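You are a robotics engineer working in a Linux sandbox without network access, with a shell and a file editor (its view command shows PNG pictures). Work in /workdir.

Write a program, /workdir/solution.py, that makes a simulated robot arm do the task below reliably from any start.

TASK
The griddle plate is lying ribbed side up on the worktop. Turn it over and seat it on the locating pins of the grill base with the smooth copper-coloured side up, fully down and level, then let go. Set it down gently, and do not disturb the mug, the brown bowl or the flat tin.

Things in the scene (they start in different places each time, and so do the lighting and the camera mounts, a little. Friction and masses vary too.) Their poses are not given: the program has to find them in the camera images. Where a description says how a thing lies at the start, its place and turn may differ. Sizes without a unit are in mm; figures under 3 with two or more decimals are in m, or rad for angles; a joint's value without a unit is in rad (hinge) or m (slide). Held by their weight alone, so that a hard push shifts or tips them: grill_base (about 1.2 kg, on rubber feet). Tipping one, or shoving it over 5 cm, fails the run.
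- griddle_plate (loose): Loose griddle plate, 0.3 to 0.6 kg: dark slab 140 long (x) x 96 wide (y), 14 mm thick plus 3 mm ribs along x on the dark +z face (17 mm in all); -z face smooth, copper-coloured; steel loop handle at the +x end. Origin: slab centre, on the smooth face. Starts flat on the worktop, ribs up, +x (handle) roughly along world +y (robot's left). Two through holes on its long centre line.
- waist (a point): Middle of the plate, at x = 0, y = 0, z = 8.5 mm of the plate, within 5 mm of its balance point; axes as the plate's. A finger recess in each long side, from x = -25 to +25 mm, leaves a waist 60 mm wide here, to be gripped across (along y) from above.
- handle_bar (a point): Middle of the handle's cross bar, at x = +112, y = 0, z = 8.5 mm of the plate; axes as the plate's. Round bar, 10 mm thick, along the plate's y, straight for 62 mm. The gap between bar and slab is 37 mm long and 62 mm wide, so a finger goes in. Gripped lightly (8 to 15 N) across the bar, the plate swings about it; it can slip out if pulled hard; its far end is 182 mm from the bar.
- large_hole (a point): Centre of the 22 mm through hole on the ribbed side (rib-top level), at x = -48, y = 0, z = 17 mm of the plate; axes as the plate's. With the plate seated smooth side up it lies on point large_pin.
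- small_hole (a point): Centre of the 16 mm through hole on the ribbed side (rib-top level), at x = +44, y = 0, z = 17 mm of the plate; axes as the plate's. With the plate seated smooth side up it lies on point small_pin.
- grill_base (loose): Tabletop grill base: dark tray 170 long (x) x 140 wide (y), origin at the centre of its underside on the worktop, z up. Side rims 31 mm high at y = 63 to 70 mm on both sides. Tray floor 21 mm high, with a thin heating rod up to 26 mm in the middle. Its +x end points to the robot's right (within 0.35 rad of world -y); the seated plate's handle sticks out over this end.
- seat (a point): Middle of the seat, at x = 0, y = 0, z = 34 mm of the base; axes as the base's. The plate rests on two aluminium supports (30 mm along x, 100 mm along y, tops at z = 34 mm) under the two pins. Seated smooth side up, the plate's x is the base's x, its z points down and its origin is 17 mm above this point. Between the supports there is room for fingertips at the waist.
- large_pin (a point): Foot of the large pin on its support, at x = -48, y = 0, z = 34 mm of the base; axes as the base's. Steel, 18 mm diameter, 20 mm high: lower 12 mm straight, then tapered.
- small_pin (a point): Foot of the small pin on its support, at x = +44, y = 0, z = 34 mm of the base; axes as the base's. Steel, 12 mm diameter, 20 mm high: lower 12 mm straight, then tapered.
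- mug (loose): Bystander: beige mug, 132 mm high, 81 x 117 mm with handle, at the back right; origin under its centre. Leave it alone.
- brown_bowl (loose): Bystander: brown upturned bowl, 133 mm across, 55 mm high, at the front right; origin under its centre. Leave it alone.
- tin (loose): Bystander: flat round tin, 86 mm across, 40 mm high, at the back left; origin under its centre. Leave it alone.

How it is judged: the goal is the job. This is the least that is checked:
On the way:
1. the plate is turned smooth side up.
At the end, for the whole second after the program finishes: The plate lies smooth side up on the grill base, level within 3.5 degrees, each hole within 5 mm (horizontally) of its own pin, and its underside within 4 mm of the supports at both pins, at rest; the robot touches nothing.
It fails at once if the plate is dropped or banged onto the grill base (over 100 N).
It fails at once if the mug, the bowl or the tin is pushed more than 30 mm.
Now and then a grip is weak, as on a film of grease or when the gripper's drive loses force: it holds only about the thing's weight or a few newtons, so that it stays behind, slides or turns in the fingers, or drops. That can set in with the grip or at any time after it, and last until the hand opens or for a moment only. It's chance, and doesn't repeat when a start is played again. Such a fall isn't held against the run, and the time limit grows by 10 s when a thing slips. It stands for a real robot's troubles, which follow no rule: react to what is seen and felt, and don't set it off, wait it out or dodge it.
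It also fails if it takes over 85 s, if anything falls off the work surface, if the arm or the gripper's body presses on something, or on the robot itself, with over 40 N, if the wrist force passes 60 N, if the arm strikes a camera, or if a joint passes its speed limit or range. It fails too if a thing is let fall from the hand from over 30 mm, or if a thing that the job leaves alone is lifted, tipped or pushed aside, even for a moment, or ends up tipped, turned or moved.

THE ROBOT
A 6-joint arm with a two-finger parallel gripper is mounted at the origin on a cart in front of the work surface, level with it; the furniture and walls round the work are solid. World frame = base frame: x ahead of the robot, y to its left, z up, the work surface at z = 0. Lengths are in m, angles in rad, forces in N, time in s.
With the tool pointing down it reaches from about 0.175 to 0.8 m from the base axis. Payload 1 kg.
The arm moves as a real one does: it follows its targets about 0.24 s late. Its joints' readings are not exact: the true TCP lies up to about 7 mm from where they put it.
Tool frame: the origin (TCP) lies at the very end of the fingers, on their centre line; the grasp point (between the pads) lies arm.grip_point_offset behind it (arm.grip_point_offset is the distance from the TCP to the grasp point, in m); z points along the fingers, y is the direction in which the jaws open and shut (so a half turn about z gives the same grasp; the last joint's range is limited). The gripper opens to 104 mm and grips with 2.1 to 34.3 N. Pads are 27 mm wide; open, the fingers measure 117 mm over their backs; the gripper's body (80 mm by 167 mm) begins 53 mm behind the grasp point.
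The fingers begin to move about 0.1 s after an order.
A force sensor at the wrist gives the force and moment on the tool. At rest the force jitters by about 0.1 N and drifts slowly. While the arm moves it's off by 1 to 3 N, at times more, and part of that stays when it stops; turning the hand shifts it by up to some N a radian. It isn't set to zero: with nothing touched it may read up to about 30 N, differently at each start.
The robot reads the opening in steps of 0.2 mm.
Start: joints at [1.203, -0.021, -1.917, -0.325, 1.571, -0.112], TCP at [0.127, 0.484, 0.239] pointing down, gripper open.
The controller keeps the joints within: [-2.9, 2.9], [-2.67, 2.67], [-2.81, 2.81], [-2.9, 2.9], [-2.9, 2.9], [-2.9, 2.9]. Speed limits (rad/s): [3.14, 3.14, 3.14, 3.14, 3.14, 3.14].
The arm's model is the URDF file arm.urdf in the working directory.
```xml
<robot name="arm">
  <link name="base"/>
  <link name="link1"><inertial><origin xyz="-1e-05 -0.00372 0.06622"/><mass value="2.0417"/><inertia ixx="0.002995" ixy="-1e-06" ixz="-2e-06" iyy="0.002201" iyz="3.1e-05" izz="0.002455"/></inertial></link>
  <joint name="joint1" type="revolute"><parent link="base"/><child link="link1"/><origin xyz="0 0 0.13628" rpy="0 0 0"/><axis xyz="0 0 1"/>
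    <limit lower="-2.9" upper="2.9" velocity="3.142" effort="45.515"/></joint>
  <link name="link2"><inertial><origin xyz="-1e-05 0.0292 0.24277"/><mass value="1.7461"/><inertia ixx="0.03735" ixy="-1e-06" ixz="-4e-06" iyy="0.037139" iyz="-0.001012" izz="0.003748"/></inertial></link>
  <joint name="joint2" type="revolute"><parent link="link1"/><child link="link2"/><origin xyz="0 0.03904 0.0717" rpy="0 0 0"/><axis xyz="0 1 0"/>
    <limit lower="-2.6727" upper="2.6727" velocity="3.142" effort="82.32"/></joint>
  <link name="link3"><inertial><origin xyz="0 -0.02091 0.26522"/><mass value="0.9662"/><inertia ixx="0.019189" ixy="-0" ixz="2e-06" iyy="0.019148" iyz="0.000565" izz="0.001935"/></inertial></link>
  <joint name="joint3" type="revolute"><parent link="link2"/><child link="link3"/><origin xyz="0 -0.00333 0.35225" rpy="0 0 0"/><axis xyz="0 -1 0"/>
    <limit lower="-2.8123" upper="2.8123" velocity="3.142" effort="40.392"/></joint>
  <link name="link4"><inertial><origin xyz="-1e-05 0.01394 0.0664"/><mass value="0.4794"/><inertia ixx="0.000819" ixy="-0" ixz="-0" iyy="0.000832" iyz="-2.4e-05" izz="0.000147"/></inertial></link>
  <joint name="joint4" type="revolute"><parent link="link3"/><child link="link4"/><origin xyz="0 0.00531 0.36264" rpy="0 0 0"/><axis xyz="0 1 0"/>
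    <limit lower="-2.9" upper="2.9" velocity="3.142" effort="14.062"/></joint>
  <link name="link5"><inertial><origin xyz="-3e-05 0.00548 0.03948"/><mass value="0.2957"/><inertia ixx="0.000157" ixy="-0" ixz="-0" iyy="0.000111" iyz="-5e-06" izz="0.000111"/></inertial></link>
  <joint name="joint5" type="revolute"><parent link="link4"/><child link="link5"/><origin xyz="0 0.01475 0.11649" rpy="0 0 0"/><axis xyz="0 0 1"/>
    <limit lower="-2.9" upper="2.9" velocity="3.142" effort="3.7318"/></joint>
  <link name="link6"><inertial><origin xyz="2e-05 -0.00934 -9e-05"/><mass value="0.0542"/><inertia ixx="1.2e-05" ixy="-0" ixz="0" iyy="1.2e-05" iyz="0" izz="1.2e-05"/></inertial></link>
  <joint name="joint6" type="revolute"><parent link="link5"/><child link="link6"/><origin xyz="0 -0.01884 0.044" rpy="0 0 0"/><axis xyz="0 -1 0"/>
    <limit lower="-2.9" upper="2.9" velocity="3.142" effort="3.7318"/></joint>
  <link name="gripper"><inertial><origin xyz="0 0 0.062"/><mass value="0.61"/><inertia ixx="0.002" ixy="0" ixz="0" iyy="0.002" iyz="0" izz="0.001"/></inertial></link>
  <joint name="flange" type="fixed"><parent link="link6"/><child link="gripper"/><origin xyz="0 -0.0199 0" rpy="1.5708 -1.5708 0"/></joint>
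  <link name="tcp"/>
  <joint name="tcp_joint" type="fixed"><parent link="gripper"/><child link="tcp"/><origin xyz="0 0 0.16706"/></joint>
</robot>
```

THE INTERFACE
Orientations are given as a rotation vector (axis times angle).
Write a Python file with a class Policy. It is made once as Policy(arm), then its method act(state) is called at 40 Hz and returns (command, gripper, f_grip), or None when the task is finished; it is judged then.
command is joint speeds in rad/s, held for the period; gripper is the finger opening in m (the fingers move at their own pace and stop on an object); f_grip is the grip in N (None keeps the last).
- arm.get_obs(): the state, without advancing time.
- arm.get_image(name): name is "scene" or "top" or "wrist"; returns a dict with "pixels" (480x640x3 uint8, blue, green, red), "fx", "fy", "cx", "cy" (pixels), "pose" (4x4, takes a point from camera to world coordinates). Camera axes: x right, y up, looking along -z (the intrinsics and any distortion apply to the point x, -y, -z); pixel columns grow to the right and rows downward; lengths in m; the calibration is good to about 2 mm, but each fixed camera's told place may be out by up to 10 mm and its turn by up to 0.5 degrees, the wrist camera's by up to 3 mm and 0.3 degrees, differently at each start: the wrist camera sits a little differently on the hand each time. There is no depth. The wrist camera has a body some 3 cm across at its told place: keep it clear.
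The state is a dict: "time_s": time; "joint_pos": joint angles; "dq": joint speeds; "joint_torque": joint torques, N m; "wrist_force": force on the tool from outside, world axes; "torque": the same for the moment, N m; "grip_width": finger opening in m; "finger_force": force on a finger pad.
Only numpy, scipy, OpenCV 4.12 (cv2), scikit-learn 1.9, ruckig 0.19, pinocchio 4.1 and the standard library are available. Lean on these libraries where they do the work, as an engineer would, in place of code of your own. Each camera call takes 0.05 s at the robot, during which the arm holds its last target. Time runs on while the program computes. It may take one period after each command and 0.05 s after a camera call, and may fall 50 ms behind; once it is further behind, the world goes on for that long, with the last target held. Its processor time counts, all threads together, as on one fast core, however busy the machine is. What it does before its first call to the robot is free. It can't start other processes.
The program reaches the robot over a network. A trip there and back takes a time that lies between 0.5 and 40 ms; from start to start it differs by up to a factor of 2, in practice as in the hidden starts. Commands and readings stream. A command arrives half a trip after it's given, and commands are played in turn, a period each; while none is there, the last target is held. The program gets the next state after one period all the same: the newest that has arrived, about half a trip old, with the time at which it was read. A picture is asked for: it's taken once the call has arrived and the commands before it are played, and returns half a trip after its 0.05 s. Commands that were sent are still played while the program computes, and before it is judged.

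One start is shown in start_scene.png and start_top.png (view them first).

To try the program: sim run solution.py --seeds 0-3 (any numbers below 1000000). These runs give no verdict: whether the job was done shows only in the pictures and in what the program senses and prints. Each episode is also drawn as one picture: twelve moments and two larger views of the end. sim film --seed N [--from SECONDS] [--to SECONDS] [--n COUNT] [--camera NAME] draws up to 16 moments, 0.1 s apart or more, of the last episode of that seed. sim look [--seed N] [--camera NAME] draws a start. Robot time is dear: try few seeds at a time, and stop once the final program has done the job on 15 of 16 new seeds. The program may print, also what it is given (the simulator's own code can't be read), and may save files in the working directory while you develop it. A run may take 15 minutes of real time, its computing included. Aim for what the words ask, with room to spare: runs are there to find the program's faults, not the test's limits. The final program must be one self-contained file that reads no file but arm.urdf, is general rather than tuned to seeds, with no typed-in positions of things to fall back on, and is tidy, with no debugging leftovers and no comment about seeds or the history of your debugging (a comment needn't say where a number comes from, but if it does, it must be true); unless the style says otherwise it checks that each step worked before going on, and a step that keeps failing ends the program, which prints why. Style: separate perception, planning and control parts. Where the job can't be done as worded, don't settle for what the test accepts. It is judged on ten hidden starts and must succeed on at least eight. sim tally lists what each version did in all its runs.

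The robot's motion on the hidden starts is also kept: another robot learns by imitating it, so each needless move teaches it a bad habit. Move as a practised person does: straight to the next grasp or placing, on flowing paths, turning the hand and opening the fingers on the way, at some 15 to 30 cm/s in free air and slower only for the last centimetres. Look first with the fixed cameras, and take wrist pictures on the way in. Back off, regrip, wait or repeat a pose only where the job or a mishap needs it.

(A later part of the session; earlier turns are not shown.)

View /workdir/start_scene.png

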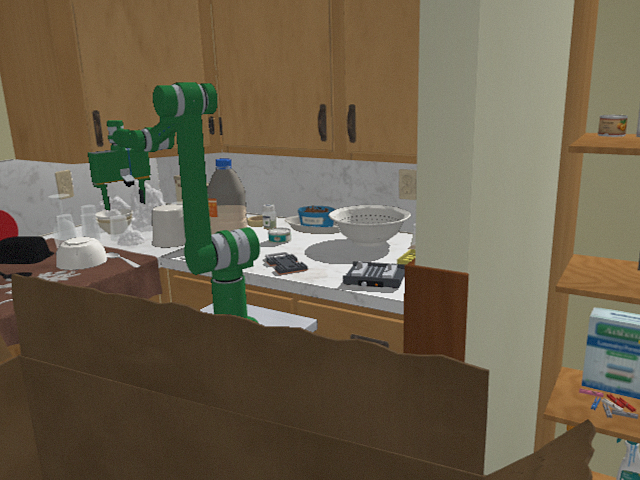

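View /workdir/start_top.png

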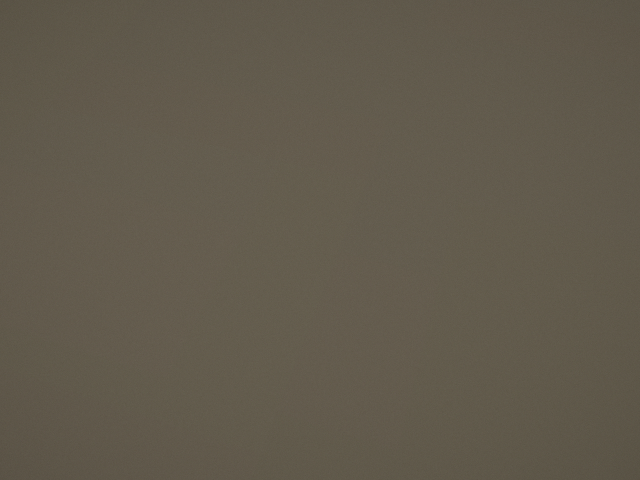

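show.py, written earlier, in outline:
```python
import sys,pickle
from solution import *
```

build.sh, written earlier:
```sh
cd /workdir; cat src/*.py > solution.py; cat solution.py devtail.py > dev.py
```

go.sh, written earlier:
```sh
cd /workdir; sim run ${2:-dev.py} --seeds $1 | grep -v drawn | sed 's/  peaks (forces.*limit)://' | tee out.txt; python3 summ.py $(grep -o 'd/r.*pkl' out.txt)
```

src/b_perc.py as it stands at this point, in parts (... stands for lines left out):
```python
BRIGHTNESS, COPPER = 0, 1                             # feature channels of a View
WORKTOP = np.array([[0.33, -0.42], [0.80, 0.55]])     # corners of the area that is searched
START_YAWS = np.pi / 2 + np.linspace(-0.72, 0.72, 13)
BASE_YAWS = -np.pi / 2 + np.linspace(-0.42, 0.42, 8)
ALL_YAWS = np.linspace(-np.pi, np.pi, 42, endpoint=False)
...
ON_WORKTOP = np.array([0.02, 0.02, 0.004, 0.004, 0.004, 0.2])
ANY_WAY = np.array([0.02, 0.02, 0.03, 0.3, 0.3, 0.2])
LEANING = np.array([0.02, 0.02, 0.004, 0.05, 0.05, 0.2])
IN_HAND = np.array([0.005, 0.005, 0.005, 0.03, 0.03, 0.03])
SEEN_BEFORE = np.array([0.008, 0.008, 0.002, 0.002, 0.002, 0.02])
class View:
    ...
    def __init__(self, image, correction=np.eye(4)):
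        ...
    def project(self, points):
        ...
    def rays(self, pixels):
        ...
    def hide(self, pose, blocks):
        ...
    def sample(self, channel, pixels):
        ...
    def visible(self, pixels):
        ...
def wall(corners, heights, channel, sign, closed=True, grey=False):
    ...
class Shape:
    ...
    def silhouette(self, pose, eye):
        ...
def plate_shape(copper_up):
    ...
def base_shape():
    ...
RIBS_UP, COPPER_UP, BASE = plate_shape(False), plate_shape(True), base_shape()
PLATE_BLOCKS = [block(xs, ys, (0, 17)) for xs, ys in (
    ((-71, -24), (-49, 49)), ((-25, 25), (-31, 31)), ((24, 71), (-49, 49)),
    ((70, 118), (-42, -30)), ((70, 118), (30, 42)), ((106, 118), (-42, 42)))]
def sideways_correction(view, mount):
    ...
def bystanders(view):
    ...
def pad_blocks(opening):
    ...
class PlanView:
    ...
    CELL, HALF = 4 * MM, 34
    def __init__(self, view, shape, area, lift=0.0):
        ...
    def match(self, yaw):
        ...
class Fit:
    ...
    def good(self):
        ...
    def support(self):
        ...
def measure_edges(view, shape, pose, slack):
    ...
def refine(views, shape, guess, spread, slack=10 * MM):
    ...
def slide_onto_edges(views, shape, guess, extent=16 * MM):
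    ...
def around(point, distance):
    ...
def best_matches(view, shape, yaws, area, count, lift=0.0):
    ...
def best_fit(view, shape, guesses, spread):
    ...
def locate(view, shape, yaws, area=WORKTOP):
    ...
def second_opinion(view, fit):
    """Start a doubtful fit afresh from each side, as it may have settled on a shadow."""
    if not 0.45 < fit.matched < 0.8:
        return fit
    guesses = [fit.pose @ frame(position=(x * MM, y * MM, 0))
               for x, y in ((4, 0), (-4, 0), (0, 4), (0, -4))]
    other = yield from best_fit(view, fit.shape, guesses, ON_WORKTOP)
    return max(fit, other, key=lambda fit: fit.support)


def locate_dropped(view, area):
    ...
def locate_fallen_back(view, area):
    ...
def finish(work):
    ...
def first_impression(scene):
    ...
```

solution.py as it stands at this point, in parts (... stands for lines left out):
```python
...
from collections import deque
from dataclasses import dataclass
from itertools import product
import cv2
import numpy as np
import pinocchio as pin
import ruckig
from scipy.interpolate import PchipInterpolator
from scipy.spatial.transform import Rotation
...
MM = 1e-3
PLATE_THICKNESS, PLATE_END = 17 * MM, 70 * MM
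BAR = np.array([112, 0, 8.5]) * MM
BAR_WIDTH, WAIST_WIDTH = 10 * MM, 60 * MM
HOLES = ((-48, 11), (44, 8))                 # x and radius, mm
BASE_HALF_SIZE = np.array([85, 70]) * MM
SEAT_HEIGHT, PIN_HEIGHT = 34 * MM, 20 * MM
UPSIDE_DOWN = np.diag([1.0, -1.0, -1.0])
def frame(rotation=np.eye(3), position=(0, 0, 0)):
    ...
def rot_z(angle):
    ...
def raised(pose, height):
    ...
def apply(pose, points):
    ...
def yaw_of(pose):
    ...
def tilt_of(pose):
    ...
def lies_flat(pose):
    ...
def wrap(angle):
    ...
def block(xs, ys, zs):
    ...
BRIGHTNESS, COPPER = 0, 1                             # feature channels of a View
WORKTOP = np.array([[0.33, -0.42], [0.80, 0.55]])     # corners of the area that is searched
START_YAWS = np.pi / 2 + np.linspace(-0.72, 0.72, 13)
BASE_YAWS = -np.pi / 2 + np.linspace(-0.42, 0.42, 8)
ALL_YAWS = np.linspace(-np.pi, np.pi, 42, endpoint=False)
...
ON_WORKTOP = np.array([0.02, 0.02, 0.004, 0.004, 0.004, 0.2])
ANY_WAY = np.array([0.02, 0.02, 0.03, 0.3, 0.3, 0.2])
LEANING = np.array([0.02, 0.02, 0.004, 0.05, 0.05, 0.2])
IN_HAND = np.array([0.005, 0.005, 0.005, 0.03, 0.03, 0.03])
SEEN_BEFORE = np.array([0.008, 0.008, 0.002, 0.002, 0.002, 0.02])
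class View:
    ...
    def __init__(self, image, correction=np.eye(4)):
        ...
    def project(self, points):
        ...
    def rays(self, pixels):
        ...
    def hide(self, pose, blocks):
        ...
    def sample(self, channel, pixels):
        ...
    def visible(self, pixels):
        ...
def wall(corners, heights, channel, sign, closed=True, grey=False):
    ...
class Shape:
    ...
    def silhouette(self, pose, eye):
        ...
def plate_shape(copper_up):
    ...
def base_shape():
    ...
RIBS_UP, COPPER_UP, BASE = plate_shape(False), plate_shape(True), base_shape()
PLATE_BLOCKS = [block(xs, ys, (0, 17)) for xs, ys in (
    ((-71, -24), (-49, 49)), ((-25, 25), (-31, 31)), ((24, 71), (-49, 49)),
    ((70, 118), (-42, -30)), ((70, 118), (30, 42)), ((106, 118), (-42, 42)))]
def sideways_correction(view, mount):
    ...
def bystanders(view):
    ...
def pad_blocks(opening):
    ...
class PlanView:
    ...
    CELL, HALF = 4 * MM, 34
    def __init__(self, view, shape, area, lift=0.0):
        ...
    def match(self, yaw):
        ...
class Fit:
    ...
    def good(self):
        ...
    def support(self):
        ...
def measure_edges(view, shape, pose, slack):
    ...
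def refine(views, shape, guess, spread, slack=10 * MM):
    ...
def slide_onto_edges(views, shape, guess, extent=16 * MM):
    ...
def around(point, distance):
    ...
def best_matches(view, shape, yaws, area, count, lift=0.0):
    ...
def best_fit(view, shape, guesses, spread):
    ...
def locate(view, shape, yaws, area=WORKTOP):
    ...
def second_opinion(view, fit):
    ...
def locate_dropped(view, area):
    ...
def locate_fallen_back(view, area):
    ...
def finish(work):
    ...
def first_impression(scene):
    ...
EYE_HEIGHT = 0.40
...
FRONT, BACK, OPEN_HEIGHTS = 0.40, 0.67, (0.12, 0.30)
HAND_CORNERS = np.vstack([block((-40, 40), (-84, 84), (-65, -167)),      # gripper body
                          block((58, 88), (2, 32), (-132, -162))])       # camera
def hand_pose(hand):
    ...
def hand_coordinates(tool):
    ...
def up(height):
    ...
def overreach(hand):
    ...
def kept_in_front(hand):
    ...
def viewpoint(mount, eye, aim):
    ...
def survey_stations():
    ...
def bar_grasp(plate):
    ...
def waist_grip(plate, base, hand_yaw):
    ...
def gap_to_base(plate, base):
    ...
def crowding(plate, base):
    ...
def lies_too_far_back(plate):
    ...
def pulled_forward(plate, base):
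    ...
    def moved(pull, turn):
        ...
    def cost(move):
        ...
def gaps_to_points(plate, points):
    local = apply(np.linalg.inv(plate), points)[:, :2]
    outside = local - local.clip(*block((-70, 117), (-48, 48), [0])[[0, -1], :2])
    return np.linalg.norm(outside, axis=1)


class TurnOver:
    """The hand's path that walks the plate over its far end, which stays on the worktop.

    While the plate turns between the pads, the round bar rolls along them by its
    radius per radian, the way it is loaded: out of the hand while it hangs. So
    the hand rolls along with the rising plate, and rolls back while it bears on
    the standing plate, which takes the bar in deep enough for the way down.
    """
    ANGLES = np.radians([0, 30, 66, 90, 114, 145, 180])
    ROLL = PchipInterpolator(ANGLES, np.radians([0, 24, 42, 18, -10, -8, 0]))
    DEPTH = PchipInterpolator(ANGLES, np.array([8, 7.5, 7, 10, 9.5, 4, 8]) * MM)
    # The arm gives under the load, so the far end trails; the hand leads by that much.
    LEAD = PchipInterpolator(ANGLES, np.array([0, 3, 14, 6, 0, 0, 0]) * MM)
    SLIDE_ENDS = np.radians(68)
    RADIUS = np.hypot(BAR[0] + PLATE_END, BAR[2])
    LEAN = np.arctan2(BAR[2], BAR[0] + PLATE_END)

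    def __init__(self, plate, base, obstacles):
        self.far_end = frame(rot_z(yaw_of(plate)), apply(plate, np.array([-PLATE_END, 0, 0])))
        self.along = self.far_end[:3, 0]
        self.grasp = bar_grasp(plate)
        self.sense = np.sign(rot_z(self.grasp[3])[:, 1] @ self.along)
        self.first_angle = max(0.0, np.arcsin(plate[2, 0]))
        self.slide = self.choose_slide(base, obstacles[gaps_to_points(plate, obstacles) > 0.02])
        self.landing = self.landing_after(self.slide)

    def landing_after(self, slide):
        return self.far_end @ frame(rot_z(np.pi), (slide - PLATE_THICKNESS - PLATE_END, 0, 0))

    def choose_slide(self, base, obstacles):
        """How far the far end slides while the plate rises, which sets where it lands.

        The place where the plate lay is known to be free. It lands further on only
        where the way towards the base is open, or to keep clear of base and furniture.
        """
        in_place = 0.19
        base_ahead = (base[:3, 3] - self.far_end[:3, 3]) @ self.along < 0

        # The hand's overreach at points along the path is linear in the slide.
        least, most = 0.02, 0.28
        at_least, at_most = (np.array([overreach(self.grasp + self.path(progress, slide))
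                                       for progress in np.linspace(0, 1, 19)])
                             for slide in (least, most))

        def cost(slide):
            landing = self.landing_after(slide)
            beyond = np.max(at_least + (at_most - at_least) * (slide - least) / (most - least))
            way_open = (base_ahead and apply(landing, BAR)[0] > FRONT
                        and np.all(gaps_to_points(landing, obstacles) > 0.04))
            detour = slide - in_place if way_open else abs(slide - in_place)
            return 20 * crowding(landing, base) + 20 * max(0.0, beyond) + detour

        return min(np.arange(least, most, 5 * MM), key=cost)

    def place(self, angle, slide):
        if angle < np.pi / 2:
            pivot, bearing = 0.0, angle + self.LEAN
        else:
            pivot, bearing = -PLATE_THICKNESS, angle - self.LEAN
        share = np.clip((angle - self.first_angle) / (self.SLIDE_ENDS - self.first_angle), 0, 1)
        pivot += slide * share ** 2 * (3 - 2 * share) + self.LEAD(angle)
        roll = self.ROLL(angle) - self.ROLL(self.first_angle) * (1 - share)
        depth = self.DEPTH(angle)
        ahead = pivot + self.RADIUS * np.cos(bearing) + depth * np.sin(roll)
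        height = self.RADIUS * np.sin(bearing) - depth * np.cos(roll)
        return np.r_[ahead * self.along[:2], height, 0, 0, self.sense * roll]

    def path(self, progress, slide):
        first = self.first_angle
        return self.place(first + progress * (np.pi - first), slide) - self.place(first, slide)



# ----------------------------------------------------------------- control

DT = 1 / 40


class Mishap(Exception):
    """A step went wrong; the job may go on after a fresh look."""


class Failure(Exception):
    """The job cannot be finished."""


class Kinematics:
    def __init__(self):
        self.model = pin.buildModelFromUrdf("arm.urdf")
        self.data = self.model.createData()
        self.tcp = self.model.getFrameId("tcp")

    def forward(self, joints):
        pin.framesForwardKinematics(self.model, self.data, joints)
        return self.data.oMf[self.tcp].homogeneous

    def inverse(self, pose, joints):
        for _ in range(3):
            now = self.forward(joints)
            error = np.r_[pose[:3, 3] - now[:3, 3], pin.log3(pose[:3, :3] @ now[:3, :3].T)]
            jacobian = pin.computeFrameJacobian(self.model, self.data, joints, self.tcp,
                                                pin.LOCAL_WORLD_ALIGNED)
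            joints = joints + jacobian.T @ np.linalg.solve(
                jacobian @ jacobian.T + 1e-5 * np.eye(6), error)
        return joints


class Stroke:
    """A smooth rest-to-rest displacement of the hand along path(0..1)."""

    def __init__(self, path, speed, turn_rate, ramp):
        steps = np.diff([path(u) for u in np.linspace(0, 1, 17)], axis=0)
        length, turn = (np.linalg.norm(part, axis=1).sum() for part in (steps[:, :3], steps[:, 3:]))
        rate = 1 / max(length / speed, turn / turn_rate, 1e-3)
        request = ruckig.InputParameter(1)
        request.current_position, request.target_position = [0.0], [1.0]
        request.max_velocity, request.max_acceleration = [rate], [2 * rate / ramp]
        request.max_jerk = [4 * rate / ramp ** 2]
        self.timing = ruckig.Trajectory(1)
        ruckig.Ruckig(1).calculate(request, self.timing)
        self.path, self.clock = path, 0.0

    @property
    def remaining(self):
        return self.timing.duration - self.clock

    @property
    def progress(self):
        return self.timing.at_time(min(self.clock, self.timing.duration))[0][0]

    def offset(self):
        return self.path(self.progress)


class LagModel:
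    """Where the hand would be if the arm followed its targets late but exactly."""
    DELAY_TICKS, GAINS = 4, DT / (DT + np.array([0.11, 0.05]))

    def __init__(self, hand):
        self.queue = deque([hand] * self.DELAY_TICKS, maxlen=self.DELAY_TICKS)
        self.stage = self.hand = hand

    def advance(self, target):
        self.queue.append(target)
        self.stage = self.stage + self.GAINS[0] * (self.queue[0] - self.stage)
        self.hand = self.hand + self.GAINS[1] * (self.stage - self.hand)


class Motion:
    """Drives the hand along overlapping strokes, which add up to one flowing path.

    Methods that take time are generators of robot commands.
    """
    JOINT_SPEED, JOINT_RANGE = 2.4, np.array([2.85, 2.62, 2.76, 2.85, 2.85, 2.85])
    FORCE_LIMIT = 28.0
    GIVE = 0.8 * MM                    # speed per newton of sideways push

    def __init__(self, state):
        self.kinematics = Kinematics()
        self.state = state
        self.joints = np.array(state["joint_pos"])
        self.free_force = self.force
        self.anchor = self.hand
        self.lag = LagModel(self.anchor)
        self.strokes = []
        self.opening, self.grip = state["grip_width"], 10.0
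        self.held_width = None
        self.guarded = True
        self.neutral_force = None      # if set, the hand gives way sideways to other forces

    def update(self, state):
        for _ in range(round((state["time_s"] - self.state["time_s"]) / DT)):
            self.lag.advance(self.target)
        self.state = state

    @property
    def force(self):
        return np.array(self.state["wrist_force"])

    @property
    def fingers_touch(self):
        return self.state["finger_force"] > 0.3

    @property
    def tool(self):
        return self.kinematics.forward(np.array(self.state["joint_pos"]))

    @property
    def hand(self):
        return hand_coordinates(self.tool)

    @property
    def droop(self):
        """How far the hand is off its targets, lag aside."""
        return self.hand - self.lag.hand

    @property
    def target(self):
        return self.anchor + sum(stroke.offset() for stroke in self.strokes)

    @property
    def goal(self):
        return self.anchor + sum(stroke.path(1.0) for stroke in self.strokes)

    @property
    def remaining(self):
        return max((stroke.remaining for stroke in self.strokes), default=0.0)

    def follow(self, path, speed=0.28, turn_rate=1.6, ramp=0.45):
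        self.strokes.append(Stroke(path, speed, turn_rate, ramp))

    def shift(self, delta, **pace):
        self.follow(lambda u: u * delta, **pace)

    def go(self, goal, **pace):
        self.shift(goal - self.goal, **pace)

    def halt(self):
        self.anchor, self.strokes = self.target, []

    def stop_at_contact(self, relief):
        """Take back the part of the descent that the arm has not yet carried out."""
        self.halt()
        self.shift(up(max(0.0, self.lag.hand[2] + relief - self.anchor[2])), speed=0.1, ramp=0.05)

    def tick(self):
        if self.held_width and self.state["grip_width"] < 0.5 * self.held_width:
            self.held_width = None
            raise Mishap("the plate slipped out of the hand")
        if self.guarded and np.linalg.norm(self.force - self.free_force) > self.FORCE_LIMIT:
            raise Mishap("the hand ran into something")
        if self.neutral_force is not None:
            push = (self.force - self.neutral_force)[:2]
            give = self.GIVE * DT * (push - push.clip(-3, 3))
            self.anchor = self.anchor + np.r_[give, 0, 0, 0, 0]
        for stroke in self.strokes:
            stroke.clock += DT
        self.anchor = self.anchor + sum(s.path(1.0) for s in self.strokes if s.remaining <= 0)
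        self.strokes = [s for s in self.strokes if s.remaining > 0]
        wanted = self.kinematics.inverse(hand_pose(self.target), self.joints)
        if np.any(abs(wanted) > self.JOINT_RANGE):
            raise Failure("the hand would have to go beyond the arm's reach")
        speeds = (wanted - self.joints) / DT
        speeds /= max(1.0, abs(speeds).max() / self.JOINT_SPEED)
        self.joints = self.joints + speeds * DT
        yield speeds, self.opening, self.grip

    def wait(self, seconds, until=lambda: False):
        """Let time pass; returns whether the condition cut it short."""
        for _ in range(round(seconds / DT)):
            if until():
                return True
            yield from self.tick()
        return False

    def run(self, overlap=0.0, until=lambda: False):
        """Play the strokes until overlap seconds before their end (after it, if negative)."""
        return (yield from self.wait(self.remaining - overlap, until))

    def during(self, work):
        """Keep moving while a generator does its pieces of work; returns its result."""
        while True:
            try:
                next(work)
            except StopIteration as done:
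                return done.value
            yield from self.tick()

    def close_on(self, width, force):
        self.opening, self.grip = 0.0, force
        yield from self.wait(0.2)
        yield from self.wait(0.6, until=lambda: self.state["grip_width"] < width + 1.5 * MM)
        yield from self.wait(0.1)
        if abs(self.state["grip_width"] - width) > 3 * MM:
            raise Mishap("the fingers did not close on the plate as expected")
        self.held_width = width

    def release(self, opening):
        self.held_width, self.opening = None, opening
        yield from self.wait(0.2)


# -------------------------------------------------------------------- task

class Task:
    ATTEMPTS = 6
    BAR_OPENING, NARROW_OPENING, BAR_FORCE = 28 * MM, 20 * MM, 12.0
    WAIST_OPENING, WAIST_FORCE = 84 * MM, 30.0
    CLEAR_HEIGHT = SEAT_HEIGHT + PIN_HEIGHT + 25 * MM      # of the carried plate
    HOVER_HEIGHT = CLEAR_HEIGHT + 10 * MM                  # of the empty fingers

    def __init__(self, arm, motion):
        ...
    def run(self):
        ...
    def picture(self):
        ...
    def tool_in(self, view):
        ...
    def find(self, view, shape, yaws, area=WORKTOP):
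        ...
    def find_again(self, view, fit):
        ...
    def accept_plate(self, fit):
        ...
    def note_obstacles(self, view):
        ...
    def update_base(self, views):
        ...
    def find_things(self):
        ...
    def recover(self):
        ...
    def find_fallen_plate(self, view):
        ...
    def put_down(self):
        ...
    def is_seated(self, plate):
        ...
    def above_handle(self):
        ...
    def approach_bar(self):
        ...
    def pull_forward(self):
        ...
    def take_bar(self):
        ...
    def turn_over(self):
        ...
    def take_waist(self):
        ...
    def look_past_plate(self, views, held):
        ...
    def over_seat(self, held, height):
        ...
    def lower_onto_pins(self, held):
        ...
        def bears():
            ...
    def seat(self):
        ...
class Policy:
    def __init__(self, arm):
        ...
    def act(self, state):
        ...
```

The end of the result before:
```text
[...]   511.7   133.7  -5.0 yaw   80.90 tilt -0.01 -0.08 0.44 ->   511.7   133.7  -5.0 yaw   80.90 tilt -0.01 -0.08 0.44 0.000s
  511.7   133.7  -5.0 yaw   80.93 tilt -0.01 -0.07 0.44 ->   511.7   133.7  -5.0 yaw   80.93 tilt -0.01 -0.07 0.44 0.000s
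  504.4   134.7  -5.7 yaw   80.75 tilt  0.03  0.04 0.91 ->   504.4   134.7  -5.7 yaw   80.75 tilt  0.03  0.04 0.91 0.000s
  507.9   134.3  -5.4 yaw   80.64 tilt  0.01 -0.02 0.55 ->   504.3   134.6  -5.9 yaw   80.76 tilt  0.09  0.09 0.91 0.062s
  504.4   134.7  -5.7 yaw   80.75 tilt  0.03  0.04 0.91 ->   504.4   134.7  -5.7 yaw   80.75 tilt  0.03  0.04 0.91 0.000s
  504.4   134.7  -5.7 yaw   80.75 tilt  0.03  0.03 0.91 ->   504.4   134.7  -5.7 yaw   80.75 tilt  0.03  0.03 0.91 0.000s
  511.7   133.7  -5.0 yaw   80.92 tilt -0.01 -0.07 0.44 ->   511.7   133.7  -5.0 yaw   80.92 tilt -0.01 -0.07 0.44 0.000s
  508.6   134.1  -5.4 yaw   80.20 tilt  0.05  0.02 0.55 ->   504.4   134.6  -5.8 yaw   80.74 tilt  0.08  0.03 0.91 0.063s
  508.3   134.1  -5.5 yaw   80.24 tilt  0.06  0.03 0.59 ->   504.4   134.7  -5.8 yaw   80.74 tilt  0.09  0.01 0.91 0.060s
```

```bash
cd /workdir && sed -i 's/if not 0.45 < fit.matched < 0.8/if not 0.4 < fit.matched < 0.8/; s/((4, 0), (-4, 0), (0, 4), (0, -4))/((5, 0), (-5, 0), (0, 5), (0, -5))/' src/b_perc.py && sh build.sh && python3 - <<'E'
import pickle,numpy as np,glob
from show import *
K=Kinematics(); rng=np.random.default_rng(0); seen=set(); wrong=[]; right=[]
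for f in sorted(glob.glob('d/r*.pkl'),key=lambda f:-int(f[3:].split('_')[0])):
  key=f.split('_')[1]
  if key in seen: continue
  I,L,F=pickle.load(open(f,'rb'))
  tr={n:next((x[2] for x in F if x[1]==n and x[0]>1 and x[4]>.55),None) for n in('ribs','base')}
  if any(t is None for t in tr.values()): continue
  seen.add(key); m=np.linalg.inv(K.forward(np.array(I[1]['st']['joint_pos'])))@I[1]['pose']
  for im in I[2:]:
    if im['st']['time_s']>5.0 : break
    v=View(im); v.hide(v.pose@np.linalg.inv(m),pad_blocks(im['st']['grip_width']))
    for n,y in(('ribs',START_YAWS),('base',BASE_YAWS)):
      for area in (WORKTOP,around(tr[n][:3,3]+rng.uniform(-.04,.04,3),.07),around(np.array([.5,rng.uniform(-.3,.4)]),.07)):
        a=finish(locate(v,SH[n],y,area)); b=finish(second_opinion(v,a))
        e=np.linalg.norm((b.pose-tr[n])[:2,3])
        if b.good: (right if e<.012 else wrong).append((key,n,round(e*1e3,1),round(a.matched,2),round(b.matched,2),round(b.seen,2)))
print(len(right),[tuple(map(str,r)) for r in right if r[3]<.8]); print('wrong',[tuple(map(str,r)) for r in wrong])
E
```

```text
92 [('122.pkl', 'ribs', '1.9', '0.53', '0.74', '0.45'), ('122.pkl', 'ribs', '1.8', '0.53', '0.74', '0.45'), ('122.pkl', 'base', '5.8', '0.71', '1.0', '0.26'), ('286.pkl', 'ribs', '3.5', '0.47', '0.77', '0.58'), ('581.pkl', 'ribs', '2.4', '0.5', '0.71', '0.55'), ('581.pkl', 'ribs', '2.0', '0.71', '0.71', '0.55'), ('344.pkl', 'ribs', '3.8', '0.51', '0.76', '0.56'), ('344.pkl', 'ribs', '3.8', '0.51', '0.76', '0.56')]
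wrong []
```

```bash
cd /workdir && sh go.sh 226; python3 show.py $(grep -o 'd/r.*pkl' out.txt | head -1) 1.5 5 6;  sim run solution.py --seeds 230-235 | sed 's/  peaks (forces.*limit)://'; sim tally | tail -1
```

```text
seed 226: ran (18.21 s, 0.05 s of it while the program computed)
 {'wrist_N': 18.1, 'joint_speed': 0.58}
  printed:
    The plate is seated.
    d/r35_84.pkl end 16.9
1 run
d/r35_84.pkl close z12 xy9 | turn_ z13 xy5 | lower z2 xy1 | relea z20 xy13 | wmin 9.5 ffmin 12.0 final err [ 0.4 -0.1  1.0] yaw -0.0 tilt 0.4; base moved [ 2.2 10.8] m 0.99
d/r35_84.pkl
  0  0.00 scene               ribs     517.7   142.0   0.4 yaw   80.73 tilt  0.02 -0.05 m 0.66 s 1.00 moved [-44.3 -10.0   0.4]
  0  0.00 scene               base     534.0  -145.3   2.0 yaw -109.67 tilt -0.03 -0.06 m 0.77 s 1.00 moved [-4.0 -1.3  2.0]
  2  2.15 wrist  find_things  base     487.6  -158.0  -5.9 yaw -107.55 tilt  0.10  0.15 m 0.90 s 0.71 moved [ -0.4 -10.7  -5.9]
  3  2.88 wrist  approach_bar ribs     504.5   134.9  -5.6 yaw   80.81 tilt  0.03  0.01 m 0.88 s 0.94 moved [-3.2 -1.1 -5.6]
  4 10.40 wrist  take_waist   copper   498.4    99.4  -5.9 yaw  -98.66 tilt  0.11 -0.04 m 0.99 s 0.97 moved [ 1.8  3.0 -5.9]
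  5 13.65 wrist  seat         copper   492.2  -101.2  72.2 yaw -105.55 tilt  0.26  0.10 m 0.99 s 0.39 moved [ 1.6 -0.5 -1.6]
  5 13.65 wrist  seat         base     489.7  -147.4  -6.3 yaw -107.61 tilt  0.09  0.12 m 1.00 s 0.20 moved [ 0.2  0.6 -0.4]
  6 14.22 wrist  seat         copper   491.1  -150.4  62.6 yaw -107.59 tilt  0.07  0.39 m 1.00 s 0.39 moved [-0.1 -0.0 -0.1]
  6 14.22 wrist  seat         base     489.8  -147.2  -6.2 yaw -107.57 tilt  0.08  0.05 m 0.99 s 0.38 moved [0.0 0.1 0.1]
  7 16.86 wrist  seat         copper   489.6  -147.6  28.8 yaw -107.61 tilt  0.43 -0.18 m 1.00 s 0.80 moved [-0.2 -0.3  1.0]
find_thing 1.50 [320.3 328.4 255.7] [ 42.0  -8.7 -24.2] v   0 dr [1.1 1.9 2.3] F [0.0 0.0 0.0] w 103.7 0.0
find_thing 1.65 [352.0 301.3 256.8] [ 36.4 -10.0 -28.3] v 279 dr [0.3 1.1 0.6] F [ 0.2 -1.8  0.5] w 103.7 0.0
find_thing 1.80 [384.6 275.1 259.9] [ 30.8 -11.5 -32.3] v 280 dr [0.3 1.3 1.0] F [ 0.5 -3.8 -0.7] w 103.7 0.0
find_thing 1.95 [416.4 249.4 262.6] [ 25.3 -12.9 -36.2] v 266 dr [0.0 1.3 1.1] F [ 1.2 -0.8  3.2] w 103.7 0.0
find_thing 2.10 [445.5 229.8 261.9] [ 20.0 -13.7 -38.4] v 216 dr [0.0 0.7 1.4] F [-1.0 -0.0  2.3] w 103.7 0.0
approach_b 2.30 [480.0 223.9 247.5] [ 13.0 -12.2 -35.8] v 176 dr [-0.4 -1.5  3.2] F [-2.4 -1.6 -0.2] w 103.7 0.0
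approach_b 2.45 [502.3 232.5 229.7] [  8.0 -10.0 -31.0] v 218 dr [-0.8  0.5  3.0] F [0.6 0.8 1.3] w 103.7 0.0
approach_b 2.60 [524.6 241.9 206.2] [  1.8  -6.9 -24.6] v 220 dr [-0.5  0.1  2.5] F [ 2.0 -0.7  0.4] w 103.7 0.0
approach_b 2.75 [537.6 245.7 183.2] [ -4.2  -3.7 -18.6] v 155 dr [ 0.7 -3.4  1.6] F [-0.1 -3.6 -0.3] w 103.7 0.0
find_again 2.95 [540.0 249.6 165.0] [ -8.3  -1.5 -13.2] v  77 dr [ 2.6 -2.5  3.4] F [ 0.9 -0.9  0.2] w 103.7 0.0
take_bar   3.10 [539.3 250.4 152.7] [ -9.3  -0.9 -10.5] v  86 dr [ 2.9 -2.0  4.2] F [ 0.0 -0.8  0.8] w 101.7 0.0
take_bar   3.25 [537.1 251.3 133.3] [-9.5 -0.7 -7.3] v 156 dr [ 2.9 -0.3  3.9] F [ 2.1 -0.1  0.3] w 65.6 0.0
take_bar   3.40 [531.5 248.9 104.0] [-9.5 -0.5 -3.9] v 216 dr [3.2 0.4 3.1] F [ 0.8 -0.2  0.0] w 31.6 0.0
take_bar   3.55 [528.6 244.3  73.0] [-9.7 -0.5 -1.6] v 202 dr [ 4.2 -2.2  2.9] F [ 0.8 -1.6  1.2] w 28.1 0.0
take_bar   3.70 [526.9 243.7  46.0] [-9.7 -0.5 -0.5] v 172 dr [ 3.9 -2.0  3.2] F [-0.2 -2.0  0.1] w 27.9 0.0
take_bar   3.85 [526.1 243.4  23.6] [-9.7 -0.5 -0.1] v 135 dr [ 3.5 -2.2  3.4] F [ 0.5 -1.3 -0.0] w 27.9 0.0
take_bar   4.00 [525.6 243.2   9.4] [-9.6 -0.5 -0.1] v  75 dr [ 3.2 -2.3  3.1] F [ 0.8 -0.4  0.6] w 27.9 0.0
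take_bar   4.15 [525.1 243.9   2.5] [-9.4 -0.5  0.0] v  36 dr [ 2.6 -1.6  2.5] F [ 1.0 -1.2  0.0] w 27.9 0.0
take_bar   4.30 [524.5 244.8  -1.2] [-9.3 -0.4  0.1] v  21 dr [ 2.1 -0.7  2.1] F [ 0.1 -0.9 -0.1] w 27.9 0.0
take_bar   4.45 [524.1 245.3  -3.6] [-9.2 -0.4  0.1] v  15 dr [ 1.7 -0.1  1.9] F [ 0.3 -1.2  0.7] w 27.9 0.3
close_on   4.60 [524.8 245.5  -3.7] [-9.1 -0.6  0.1] v  10 dr [2.4 0.1 3.5] F [ 0.4 -1.8  4.5] w 25.9 1.9
close_on   4.75 [524.7 245.7  -3.7] [-9.0 -0.6  0.2] v   0 dr [2.3 0.3 2.2] F [ 1.5 -1.1  4.3] w 9.5 13.6
turn_over  4.90 [524.4 245.7  -3.7] [-9.1 -0.5  0.1] v   4 dr [2.0 0.3 1.4] F [ 3.5 -0.1  2.1] w 9.5 12.8
seed 230: ran (18.55 s)
 {'wrist_N': 11.23, 'joint_speed': 0.46}
  printed:
    The plate is seated.
seed 231: ran (19.67 s, 0.05 s of it while the program computed)
 {'wrist_N': 14.63, 'joint_speed': 0.44}
  printed:
    The plate is seated.
seed 232: ran (20.16 s, 0.07 s of it while the program computed)
 {'wrist_N': 13.83, 'joint_speed': 0.46}
  printed:
    The plate is seated.
seed 233: ran (19.85 s, 0.1 s of it while the program computed)
 {'wrist_N': 15.0, 'joint_speed': 0.46}
  printed:
    The plate is seated.
seed 234: ran (18.06 s)
 {'wrist_N': 12.54, 'joint_speed': 0.58}
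  printed:
    The plate is seated.
seed 235: ran (19.55 s, 0.07 s of it while the program computed)
 {'wrist_N': 12.83, 'joint_speed': 0.44}
  printed:
    The plate is seated.
seed 230 drawn, picture: /workdir/pics/film_63_230.png
seed 231 drawn, picture: /workdir/pics/film_63_231.png
seed 232 drawn, picture: /workdir/pics/film_63_232.png
seed 233 drawn, picture: /workdir/pics/film_63_233.png
seed 234 drawn, picture: /workdir/pics/film_63_234.png
seed 235 drawn, picture: /workdir/pics/film_63_235.png
6 run
version 23, solution.py as it stands: 6 runs, on seeds 230-235; peak wrist force 15 N, highest fall 1 mm, largest shift of a thing to be left alone 0 mm
```

```bash
cd /workdir && python3 show.py d/r35_84.pkl 11.5 12.3 2 | tail -16;  python3 show.py d/r35_84.pkl 15 16.3 2 | tail -26; sim run solution.py --seeds 237-241 | sed 's/  peaks (forces.*limit)://'; sim tally | tail -1
```

```text
take_waist 11.55 [500.5  98.8   8.8] [-98.7   0.0   0.3] v  73 dr [ 2.0 -0.5  1.9] F [ 0.7 -0.4 -0.4] w 84.0 0.0
take_waist 11.60 [500.4  98.7   6.1] [-98.7   0.0   0.3] v  55 dr [ 1.9 -0.6  1.8] F [ 0.8 -0.6 -0.0] w 84.0 0.0
take_waist 11.65 [500.3  98.6   4.2] [-98.7   0.0   0.3] v  39 dr [ 1.9 -0.8  1.8] F [ 0.6 -0.4 -0.2] w 84.0 0.0
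close_on   11.70 [500.3  98.4   2.8] [-98.8   0.0   0.3] v  27 dr [ 1.9 -0.9  1.8] F [ 0.6 -1.3 -0.3] w 84.0 0.0
close_on   11.75 [500.3  98.3   1.9] [-98.8   0.0   0.3] v  18 dr [ 1.9 -1.1  1.8] F [ 0.1 -1.0  0.2] w 84.0 0.0
close_on   11.80 [500.3  98.2   1.3] [-98.8   0.0   0.3] v  13 dr [ 1.9 -1.2  1.8] F [-0.1 -0.5  0.5] w 81.9 0.0
close_on   11.85 [500.3  98.1   0.9] [-98.8   0.0   0.3] v   9 dr [ 1.9 -1.3  1.8] F [ 0.3 -0.8  0.4] w 72.4 0.0
close_on   11.90 [499.8  98.5   0.4] [-98.6   0.2   0.2] v  17 dr [ 1.4 -0.8  1.6] F [-4.7 -0.8  2.8] w 59.9 11.5
close_on   11.95 [499.9  98.6   0.4] [-98.6   0.1   0.2] v   2 dr [ 1.5 -0.8  1.8] F [-2.0 -1.2  4.7] w 59.9 30.0
seat       12.00 [499.9  98.6   0.4] [-98.6   0.1   0.3] v   0 dr [ 1.5 -0.8  1.9] F [-3.2 -1.3  5.7] w 59.9 30.0
seat       12.05 [499.9  98.6   0.4] [-98.6   0.1   0.3] v   0 dr [ 1.5 -0.8  2.0] F [-3.9 -1.4  6.6] w 59.9 30.1
seat       12.10 [499.9  98.6   0.4] [-98.6   0.1   0.3] v   0 dr [ 1.5 -0.8  2.0] F [-3.9 -1.7  6.5] w 59.9 30.1
seat       12.15 [499.9  98.5   0.4] [-98.6   0.1   0.3] v   0 dr [ 1.5 -0.8  2.0] F [-3.8 -1.6  6.6] w 59.9 30.1
seat       12.20 [499.9  98.6   0.4] [-98.6   0.1   0.3] v   0 dr [ 1.5 -0.8  1.8] F [-3.6 -1.8  6.4] w 59.9 30.1
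seat       12.25 [499.9  98.5   0.4] [-98.6   0.1   0.3] v   2 dr [ 1.5 -0.8  1.2] F [ 2.0 -0.8 -1.2] w 59.9 30.0
seat       12.30 [498.9  98.8   0.6] [-98.9   0.1   0.0] v  21 dr [ 0.4 -0.5 -0.1] F [ 0.6 -0.2 -2.7] w 59.9 30.0
lower_onto 15.01 [ 489.2 -147.9   54.0] [-107.4    0.1    1.2] v   0 dr [ 1.1 -0.6  1.6] F [0.0 0.0 0.0] w 59.9 30.0
lower_onto 15.06 [ 489.2 -148.0   52.4] [-107.4    0.1    1.2] v  31 dr [ 1.1 -0.7  1.6] F [ 0.5  0.4 -0.4] w 59.9 30.0
lower_onto 15.11 [ 489.2 -148.0   50.8] [-107.4    0.1    1.2] v  31 dr [ 1.1 -0.8  1.6] F [ 0.7 -0.9 -0.1] w 59.9 30.0
lower_onto 15.16 [ 489.2 -148.1   49.3] [-107.4    0.1    1.2] v  31 dr [ 1.1 -0.8  1.6] F [-0.1 -0.9 -0.2] w 59.9 30.0
lower_onto 15.21 [ 489.2 -148.1   47.7] [-107.4    0.1    1.2] v  32 dr [ 1.1 -0.8  1.6] F [ 0.0  0.1 -0.1] w 59.9 30.0
lower_onto 15.26 [ 489.2 -148.1   46.1] [-107.4    0.1    1.2] v  32 dr [ 1.1 -0.9  1.6] F [ 0.1  0.0 -0.0] w 59.9 30.0
lower_onto 15.31 [ 489.2 -148.1   44.5] [-107.4    0.1    1.2] v  32 dr [ 1.1 -0.9  1.6] F [-0.3 -0.0  0.2] w 59.9 30.0
lower_onto 15.36 [ 489.1 -148.1   43.0] [-107.4    0.1    1.2] v  30 dr [ 1.1 -0.9  1.6] F [ 0.5 -0.4  0.2] w 59.9 30.0
lower_onto 15.41 [ 489.1 -148.1   41.6] [-107.4    0.1    1.2] v  28 dr [ 1.0 -0.9  1.5] F [ 1.1 -0.8  0.5] w 59.9 30.0
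lower_onto 15.46 [ 489.1 -148.1   40.3] [-107.4    0.1    1.2] v  25 dr [ 1.0 -0.9  1.6] F [ 0.5 -0.2 -0.2] w 59.9 30.0
lower_onto 15.51 [ 489.1 -148.1   39.2] [-107.4    0.1    1.2] v  22 dr [ 1.0 -0.9  1.6] F [-0.0  0.1  0.1] w 59.9 30.0
lower_onto 15.56 [ 489.2 -148.1   38.3] [-107.4    0.1    1.2] v  20 dr [ 1.1 -0.9  1.6] F [ 0.7 -0.2 -0.0] w 59.9 30.0
lower_onto 15.61 [ 489.2 -148.1   37.4] [-107.4    0.1    1.2] v  18 dr [ 1.1 -0.9  1.6] F [ 0.4 -0.1  0.2] w 59.9 30.0
lower_onto 15.66 [ 489.2 -148.1   36.5] [-107.4    0.1    1.2] v  17 dr [ 1.1 -0.9  1.6] F [ 0.3 -0.6 -0.1] w 59.9 30.0
lower_onto 15.71 [ 489.2 -148.1   35.8] [-107.4    0.1    1.2] v  16 dr [ 1.1 -0.9  1.6] F [ 0.6  0.3 -0.1] w 59.9 30.0
release    15.76 [ 489.3 -148.2   35.3] [-107.3    0.1    1.2] v  10 dr [ 1.2 -0.9  1.9] F [-4.4  2.3  8.2] w 59.9 30.1
release    15.81 [ 489.3 -148.2   35.2] [-107.3    0.1    1.3] v   2 dr [ 1.2 -0.9  2.5] F [-9.9  4.0 16.3] w 59.9 30.2
release    15.86 [ 489.3 -148.2   35.2] [-107.3    0.1    1.3] v   1 dr [ 1.2 -0.9  3.2] F [-12.3   5.0  19.8] w 59.9 30.2
release    15.91 [ 489.9 -148.9   35.1] [-107.4    0.0    1.4] v  17 dr [ 1.8 -1.6  3.3] F [ 1.0 -0.2  3.1] w 66.1 0.0
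seat       15.96 [ 489.6 -149.4   34.9] [-107.4    0.0    1.4] v  12 dr [ 1.5 -2.1  2.9] F [ 0.4 -0.3  3.3] w 73.8 0.0
seat       16.01 [ 489.3 -149.6   34.8] [-107.5    0.0    1.4] v   9 dr [ 1.2 -2.4  2.4] F [ 0.4 -0.2  3.1] w 76.5 0.0
seat       16.06 [ 489.0 -150.0   34.6] [-107.5    0.0    1.3] v  11 dr [ 0.9 -2.7  1.9] F [ 0.7 -0.1  2.9] w 77.4 0.0
seat       16.11 [ 488.6 -150.3   34.3] [-107.5   -0.0    1.2] v  11 dr [ 0.5 -3.0  1.4] F [ 0.7 -0.1  3.0] w 77.9 0.0
seat       16.16 [ 488.2 -150.3   34.1] [-107.6    0.0    1.1] v   8 dr [ 0.1 -3.1  0.8] F [ 0.6 -0.3  3.3] w 77.9 0.0
seat       16.21 [ 488.0 -150.0   34.5] [-107.6    0.1    1.1] v  11 dr [-0.1 -2.7  0.4] F [0.4 0.1 3.0] w 78.1 0.0
seat       16.26 [ 487.8 -149.5   35.9] [-107.5    0.1    1.0] v  29 dr [-0.3 -2.3  0.2] F [ 0.2 -0.1  3.1] w 78.1 0.0
seed 237: ran (36.86 s)
 {'wrist_N': 28.73, 'joint_speed': 0.35}
  printed:
    At 5.0 s the hand ran into something.
    At 10.6 s the hand ran into something.
    At 16.1 s the hand ran into something.
    At 21.6 s the hand ran into something.
    At 27.2 s the hand ran into something.
    At 32.7 s the hand ran into something.
    Giving up: the plate is not seated after 6 attempts.
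seed 238: ran (23.09 s, 0.08 s of it while the program computed)
 {'wrist_N': 14.49, 'joint_speed': 0.58}
  printed:
    At 12.3 s the plate slipped out of the hand.
    The plate is seated.
seed 239: ran (23.52 s, 0.11 s of it while the program computed)
 {'wrist_N': 14.13, 'joint_speed': 0.58}
  printed:
    At 12.6 s the plate slipped out of the hand.
    The plate is seated.
seed 240: ran (19.33 s, 0.08 s of it while the program computed)
 {'wrist_N': 22.73, 'joint_speed': 0.45}
  printed:
    The plate is seated.
seed 241: ran (18.78 s)
 {'wrist_N': 16.4, 'joint_speed': 0.47}
  printed:
    The plate is seated.
seed 237 drawn, picture: /workdir/pics/film_68_237.png
seed 238 drawn, picture: /workdir/pics/film_68_238.png
seed 239 drawn, picture: /workdir/pics/film_68_239.png
seed 240 drawn, picture: /workdir/pics/film_68_240.png
seed 241 drawn, picture: /workdir/pics/film_68_241.png
5 run
version 23, solution.py as it stands: 11 runs, on seeds 230-235,237-241; peak wrist force 29 N, highest fall 1 mm, largest shift of a thing to be left alone 0 mm
```

```bash
cd /workdir && sed 's/ATTEMPTS = 6/ATTEMPTS = 1/' dev.py > dev1.py; sh go.sh 237 dev1.py 2>&1 | head; python3 show.py $(grep -o 'd/r.*pkl' out.txt | head -1) 4.3 5.5 1
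```

```text
seed 237: ran (9.18 s, 0.06 s of it while the program computed)
 {'wrist_N': 28.55, 'joint_speed': 0.35}
  printed:
    At 5.0 s the hand ran into something.
    Giving up: the plate is not seated after 1 attempts.
    d/r36_913.pkl end 7.9
1 run
d/r36_913.pkl close z17 xy11 | relea z28 xy21 | final err [ 288.1 -219.1   -3.2] yaw 12.8 tilt 5.4; base moved [-1.9  4.3] m 0.91
d/r36_913.pkl
  0  0.00 scene               ribs     480.9  -159.0   1.7 yaw  120.60 tilt  0.04 -0.03 m 0.74 s 1.00 moved [-17.1 -19.0   1.7]
  0  0.00 scene               base     573.4   174.8   1.5 yaw  -91.38 tilt -0.07  0.00 m 0.77 s 1.00 moved [-8.6 -1.2  1.5]
  2  2.16 wrist  find_things  base     554.1   154.4  -4.7 yaw  -88.60 tilt  0.10  0.20 m 0.99 s 0.89 moved [ 2.7 -2.4 -4.7]
  3  3.33 wrist  approach_bar ribs     483.3  -153.6  -4.7 yaw  121.27 tilt  0.09 -0.05 m 0.90 s 0.99 moved [ 0.4 -0.6 -4.7]
  4  6.68 wrist  recover      ribs     483.3  -152.9  -4.5 yaw  121.48 tilt  0.65 -0.03 m 0.98 s 1.00 moved [-0.0 -0.0 -0.2]
  4  6.68 wrist  recover      ribs     483.3  -152.9  -4.4 yaw  121.47 tilt  0.64 -0.07 m 0.98 s 1.00 moved [-0.1 -0.2 -0.6]
  4  6.68 wrist  recover      ribs     483.3  -152.9  -4.5 yaw  121.56 tilt  0.07 -0.03 m 0.97 s 1.00 moved [0.0 0.0 0.0]
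  4  6.68 wrist  recover      base     552.2   158.7  -4.7 yaw  -88.78 tilt  0.10  0.20 m 0.91 s 0.10 moved [0.1 0.3 0.0]
take_bar   4.31 [427.0 -59.6  23.3] [31.1 -0.2 -0.5] v   0 dr [ 1.9 -1.7  2.0] F [0.0 0.0 0.0] w 27.9 0.0
take_bar   4.33 [426.9 -59.6  20.2] [31.1 -0.2 -0.4] v 121 dr [ 1.8 -1.7  2.0] F [1.2 0.3 0.4] w 27.9 0.0
take_bar   4.36 [426.9 -59.5  17.5] [31.1 -0.1 -0.4] v 115 dr [ 1.7 -1.6  1.9] F [2.1 0.9 0.4] w 27.9 0.0
take_bar   4.38 [426.8 -59.5  15.0] [31.1 -0.1 -0.4] v 104 dr [ 1.6 -1.6  1.9] F [1.2 1.1 0.3] w 27.9 0.0
take_bar   4.41 [426.7 -59.5  12.9] [31.1 -0.1 -0.4] v  93 dr [ 1.5 -1.6  1.9] F [1.1 1.2 0.0] w 27.9 0.0
take_bar   4.43 [426.7 -59.5  10.9] [31.1 -0.1 -0.4] v  82 dr [ 1.5 -1.6  1.9] F [ 1.1  0.7 -0.3] w 27.9 0.0
take_bar   4.46 [426.6 -59.4   9.3] [31.1 -0.2 -0.4] v  72 dr [ 1.5 -1.5  1.9] F [ 0.7  0.5 -0.5] w 27.9 0.0
take_bar   4.48 [426.6 -59.4   7.8] [31.1 -0.2 -0.4] v  62 dr [ 1.5 -1.5  1.8] F [ 1.1  0.6 -0.4] w 27.9 0.0
take_bar   4.51 [426.6 -59.4   6.5] [31.1 -0.2 -0.4] v  55 dr [ 1.4 -1.5  1.8] F [ 1.2  0.6 -0.8] w 27.9 0.0
take_bar   4.53 [426.6 -59.3   5.4] [31.1 -0.2 -0.4] v  48 dr [ 1.4 -1.5  1.8] F [ 0.9  0.7 -0.9] w 27.9 0.0
take_bar   4.56 [426.6 -59.3   4.4] [31.1 -0.2 -0.4] v  42 dr [ 1.4 -1.4  1.8] F [ 1.4  0.5 -0.8] w 27.9 0.0
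take_bar   4.58 [426.6 -59.3   3.6] [31.1 -0.2 -0.4] v  37 dr [ 1.4 -1.4  1.8] F [ 1.5  0.5 -0.1] w 27.9 0.0
take_bar   4.61 [426.6 -59.3   2.8] [31.1 -0.2 -0.4] v  33 dr [ 1.4 -1.4  1.8] F [ 0.9  0.4 -0.5] w 27.9 0.0
take_bar   4.63 [426.6 -59.3   2.1] [31.1 -0.2 -0.4] v  29 dr [ 1.4 -1.4  1.8] F [0.3 0.8 0.5] w 27.9 0.0
take_bar   4.66 [426.6 -59.3   1.5] [31.1 -0.2 -0.4] v  26 dr [ 1.4 -1.4  1.8] F [0.6 0.4 0.1] w 27.9 0.0
take_bar   4.68 [426.6 -59.3   0.9] [31.1 -0.2 -0.4] v  24 dr [ 1.4 -1.4  1.7] F [1.1 0.0 0.7] w 27.9 0.0
take_bar   4.71 [426.6 -59.3   0.4] [31.1 -0.2 -0.4] v  22 dr [ 1.4 -1.4  1.7] F [ 1.2 -0.0  0.6] w 27.9 0.0
take_bar   4.73 [426.6 -59.3  -0.1] [31.2 -0.2 -0.4] v  20 dr [ 1.4 -1.4  1.7] F [0.9 0.0 0.5] w 27.9 0.0
take_bar   4.76 [426.5 -59.2  -0.5] [31.2 -0.2 -0.4] v  19 dr [ 1.4 -1.4  1.7] F [ 1.2  0.2 -0.2] w 27.9 0.0
take_bar   4.78 [426.5 -59.2  -1.0] [31.2 -0.2 -0.4] v  18 dr [ 1.4 -1.4  1.7] F [1.4 0.1 0.4] w 27.9 0.0
take_bar   4.81 [426.5 -59.2  -1.4] [31.2 -0.2 -0.4] v  17 dr [ 1.3 -1.3  1.7] F [0.9 0.5 0.4] w 27.9 0.0
take_bar   4.83 [426.5 -59.2  -1.8] [31.2 -0.2 -0.4] v  16 dr [ 1.3 -1.3  1.6] F [1.2 0.5 0.3] w 27.9 0.0
take_bar   4.86 [426.5 -59.1  -2.1] [31.2 -0.2 -0.4] v  15 dr [ 1.3 -1.3  1.6] F [1.3 0.5 0.2] w 27.9 0.0
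take_bar   4.88 [426.5 -59.1  -2.5] [31.2 -0.2 -0.4] v  15 dr [ 1.3 -1.2  1.6] F [ 1.1 -0.0 -0.2] w 27.9 0.0
close_on   4.91 [426.6 -59.1  -2.8] [31.3 -0.2 -0.4] v  12 dr [ 1.4 -1.2  1.7] F [-1.2  0.4  4.4] w 27.9 2.2
close_on   4.93 [426.7 -59.0  -2.8] [31.5 -0.2 -0.4] v   8 dr [ 1.5 -1.2  2.0] F [-4.7  1.1  9.5] w 27.9 4.8
close_on   4.96 [426.7 -59.1  -2.9] [31.6 -0.2 -0.5] v   4 dr [ 1.6 -1.2  2.2] F [-7.5  1.9 14.0] w 28.1 7.0
close_on   4.98 [426.8 -59.1  -2.9] [31.6 -0.2 -0.6] v   2 dr [ 1.6 -1.2  2.6] F [-8.5  1.8 16.7] w 28.1 8.4
close_on   5.01 [426.8 -59.0  -2.9] [31.7 -0.1 -0.7] v   2 dr [ 1.6 -1.2  2.9] F [-9.5  1.1 17.3] w 28.1 8.7
release    5.03 [426.7 -58.3  -3.0] [31.7 -0.2 -0.6] v  15 dr [ 1.6 -0.4  2.8] F [-15.0   3.8  23.5] w 26.1 11.8
release    5.06 [426.5 -56.8  -3.1] [31.8 -0.3 -0.4] v  45 dr [1.3 1.1 2.6] F [-18.7   5.3  28.3] w 21.8 13.8
release    5.08 [426.6 -55.2  -3.1] [31.8 -0.6 -0.2] v  62 dr [1.5 2.6 2.4] F [-7.5  7.0 15.2] w 16.6 7.5
release    5.11 [427.0 -56.0  -2.8] [31.5 -0.5 -0.4] v  21 dr [1.8 1.9 2.5] F [3.8 2.1 2.5] w 10.4 2.2
release    5.13 [426.9 -56.3  -2.9] [31.6 -0.5 -0.3] v  23 dr [1.8 1.6 2.2] F [-1.4  2.4  7.4] w 9.5 14.0
release    5.16 [427.0 -56.9  -2.8] [31.5 -0.3 -0.5] v  19 dr [1.8 0.9 2.0] F [ 3.3 -0.4  1.0] w 11.6 0.9
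release    5.18 [426.8 -57.8  -2.8] [31.5 -0.1 -0.6] v  30 dr [1.6 0.1 1.8] F [ 1.9 -1.1  2.4] w 15.9 1.2
release    5.21 [426.8 -58.3  -2.7] [31.6 -0.1 -0.6] v  27 dr [ 1.6 -0.4  1.6] F [ 2.4 -0.6  2.4] w 20.7 1.2
recover    5.23 [426.6 -59.0  -2.7] [31.5 -0.1 -0.5] v  23 dr [ 1.5 -1.1  1.5] F [ 2.4 -0.1  2.4] w 23.6 1.0
recover    5.26 [426.5 -59.4  -2.7] [31.2 -0.1 -0.6] v  24 dr [ 1.3 -1.5  1.3] F [ 1.9 -1.3  1.8] w 25.4 1.0
recover    5.28 [426.4 -59.2  -2.7] [31.5 -0.1 -0.5] v   6 dr [ 1.2 -1.3  1.2] F [ 1.7 -0.2  1.7] w 26.6 1.0
recover    5.31 [426.3 -59.2  -2.7] [31.4 -0.1 -0.5] v   6 dr [ 1.1 -1.3  1.1] F [ 1.4 -0.2  1.4] w 27.0 1.0
recover    5.33 [426.2 -59.1  -2.7] [31.4 -0.1 -0.4] v   4 dr [ 1.0 -1.2  1.0] F [ 1.3 -0.7  1.4] w 27.5 0.8
recover    5.36 [426.1 -58.9  -2.7] [31.5 -0.1 -0.4] v   6 dr [ 1.0 -1.1  0.9] F [ 1.6 -0.6  1.0] w 27.7 0.7
recover    5.38 [426.1 -58.8  -2.7] [31.4 -0.1 -0.4] v   7 dr [ 0.9 -0.9  0.8] F [ 1.6 -0.4  0.8] w 27.7 0.5
recover    5.41 [425.9 -58.6  -2.7] [31.4 -0.1 -0.3] v   7 dr [ 0.8 -0.8  0.7] F [ 1.6 -0.2 -0.2] w 27.9 0.3
recover    5.43 [425.8 -58.4  -2.6] [31.4 -0.1 -0.2] v   9 dr [ 0.6 -0.5  0.6] F [ 1.4  0.4 -0.5] w 27.9 0.0
recover    5.46 [425.8 -58.1  -2.5] [31.4 -0.1 -0.2] v  12 dr [ 0.5 -0.2  0.5] F [ 1.7  0.1 -0.1] w 27.9 0.0
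recover    5.48 [425.9 -57.7  -2.0] [31.4 -0.2 -0.1] v  20 dr [0.6 0.2 0.5] F [ 1.6  1.6 -0.1] w 27.9 0.0
```

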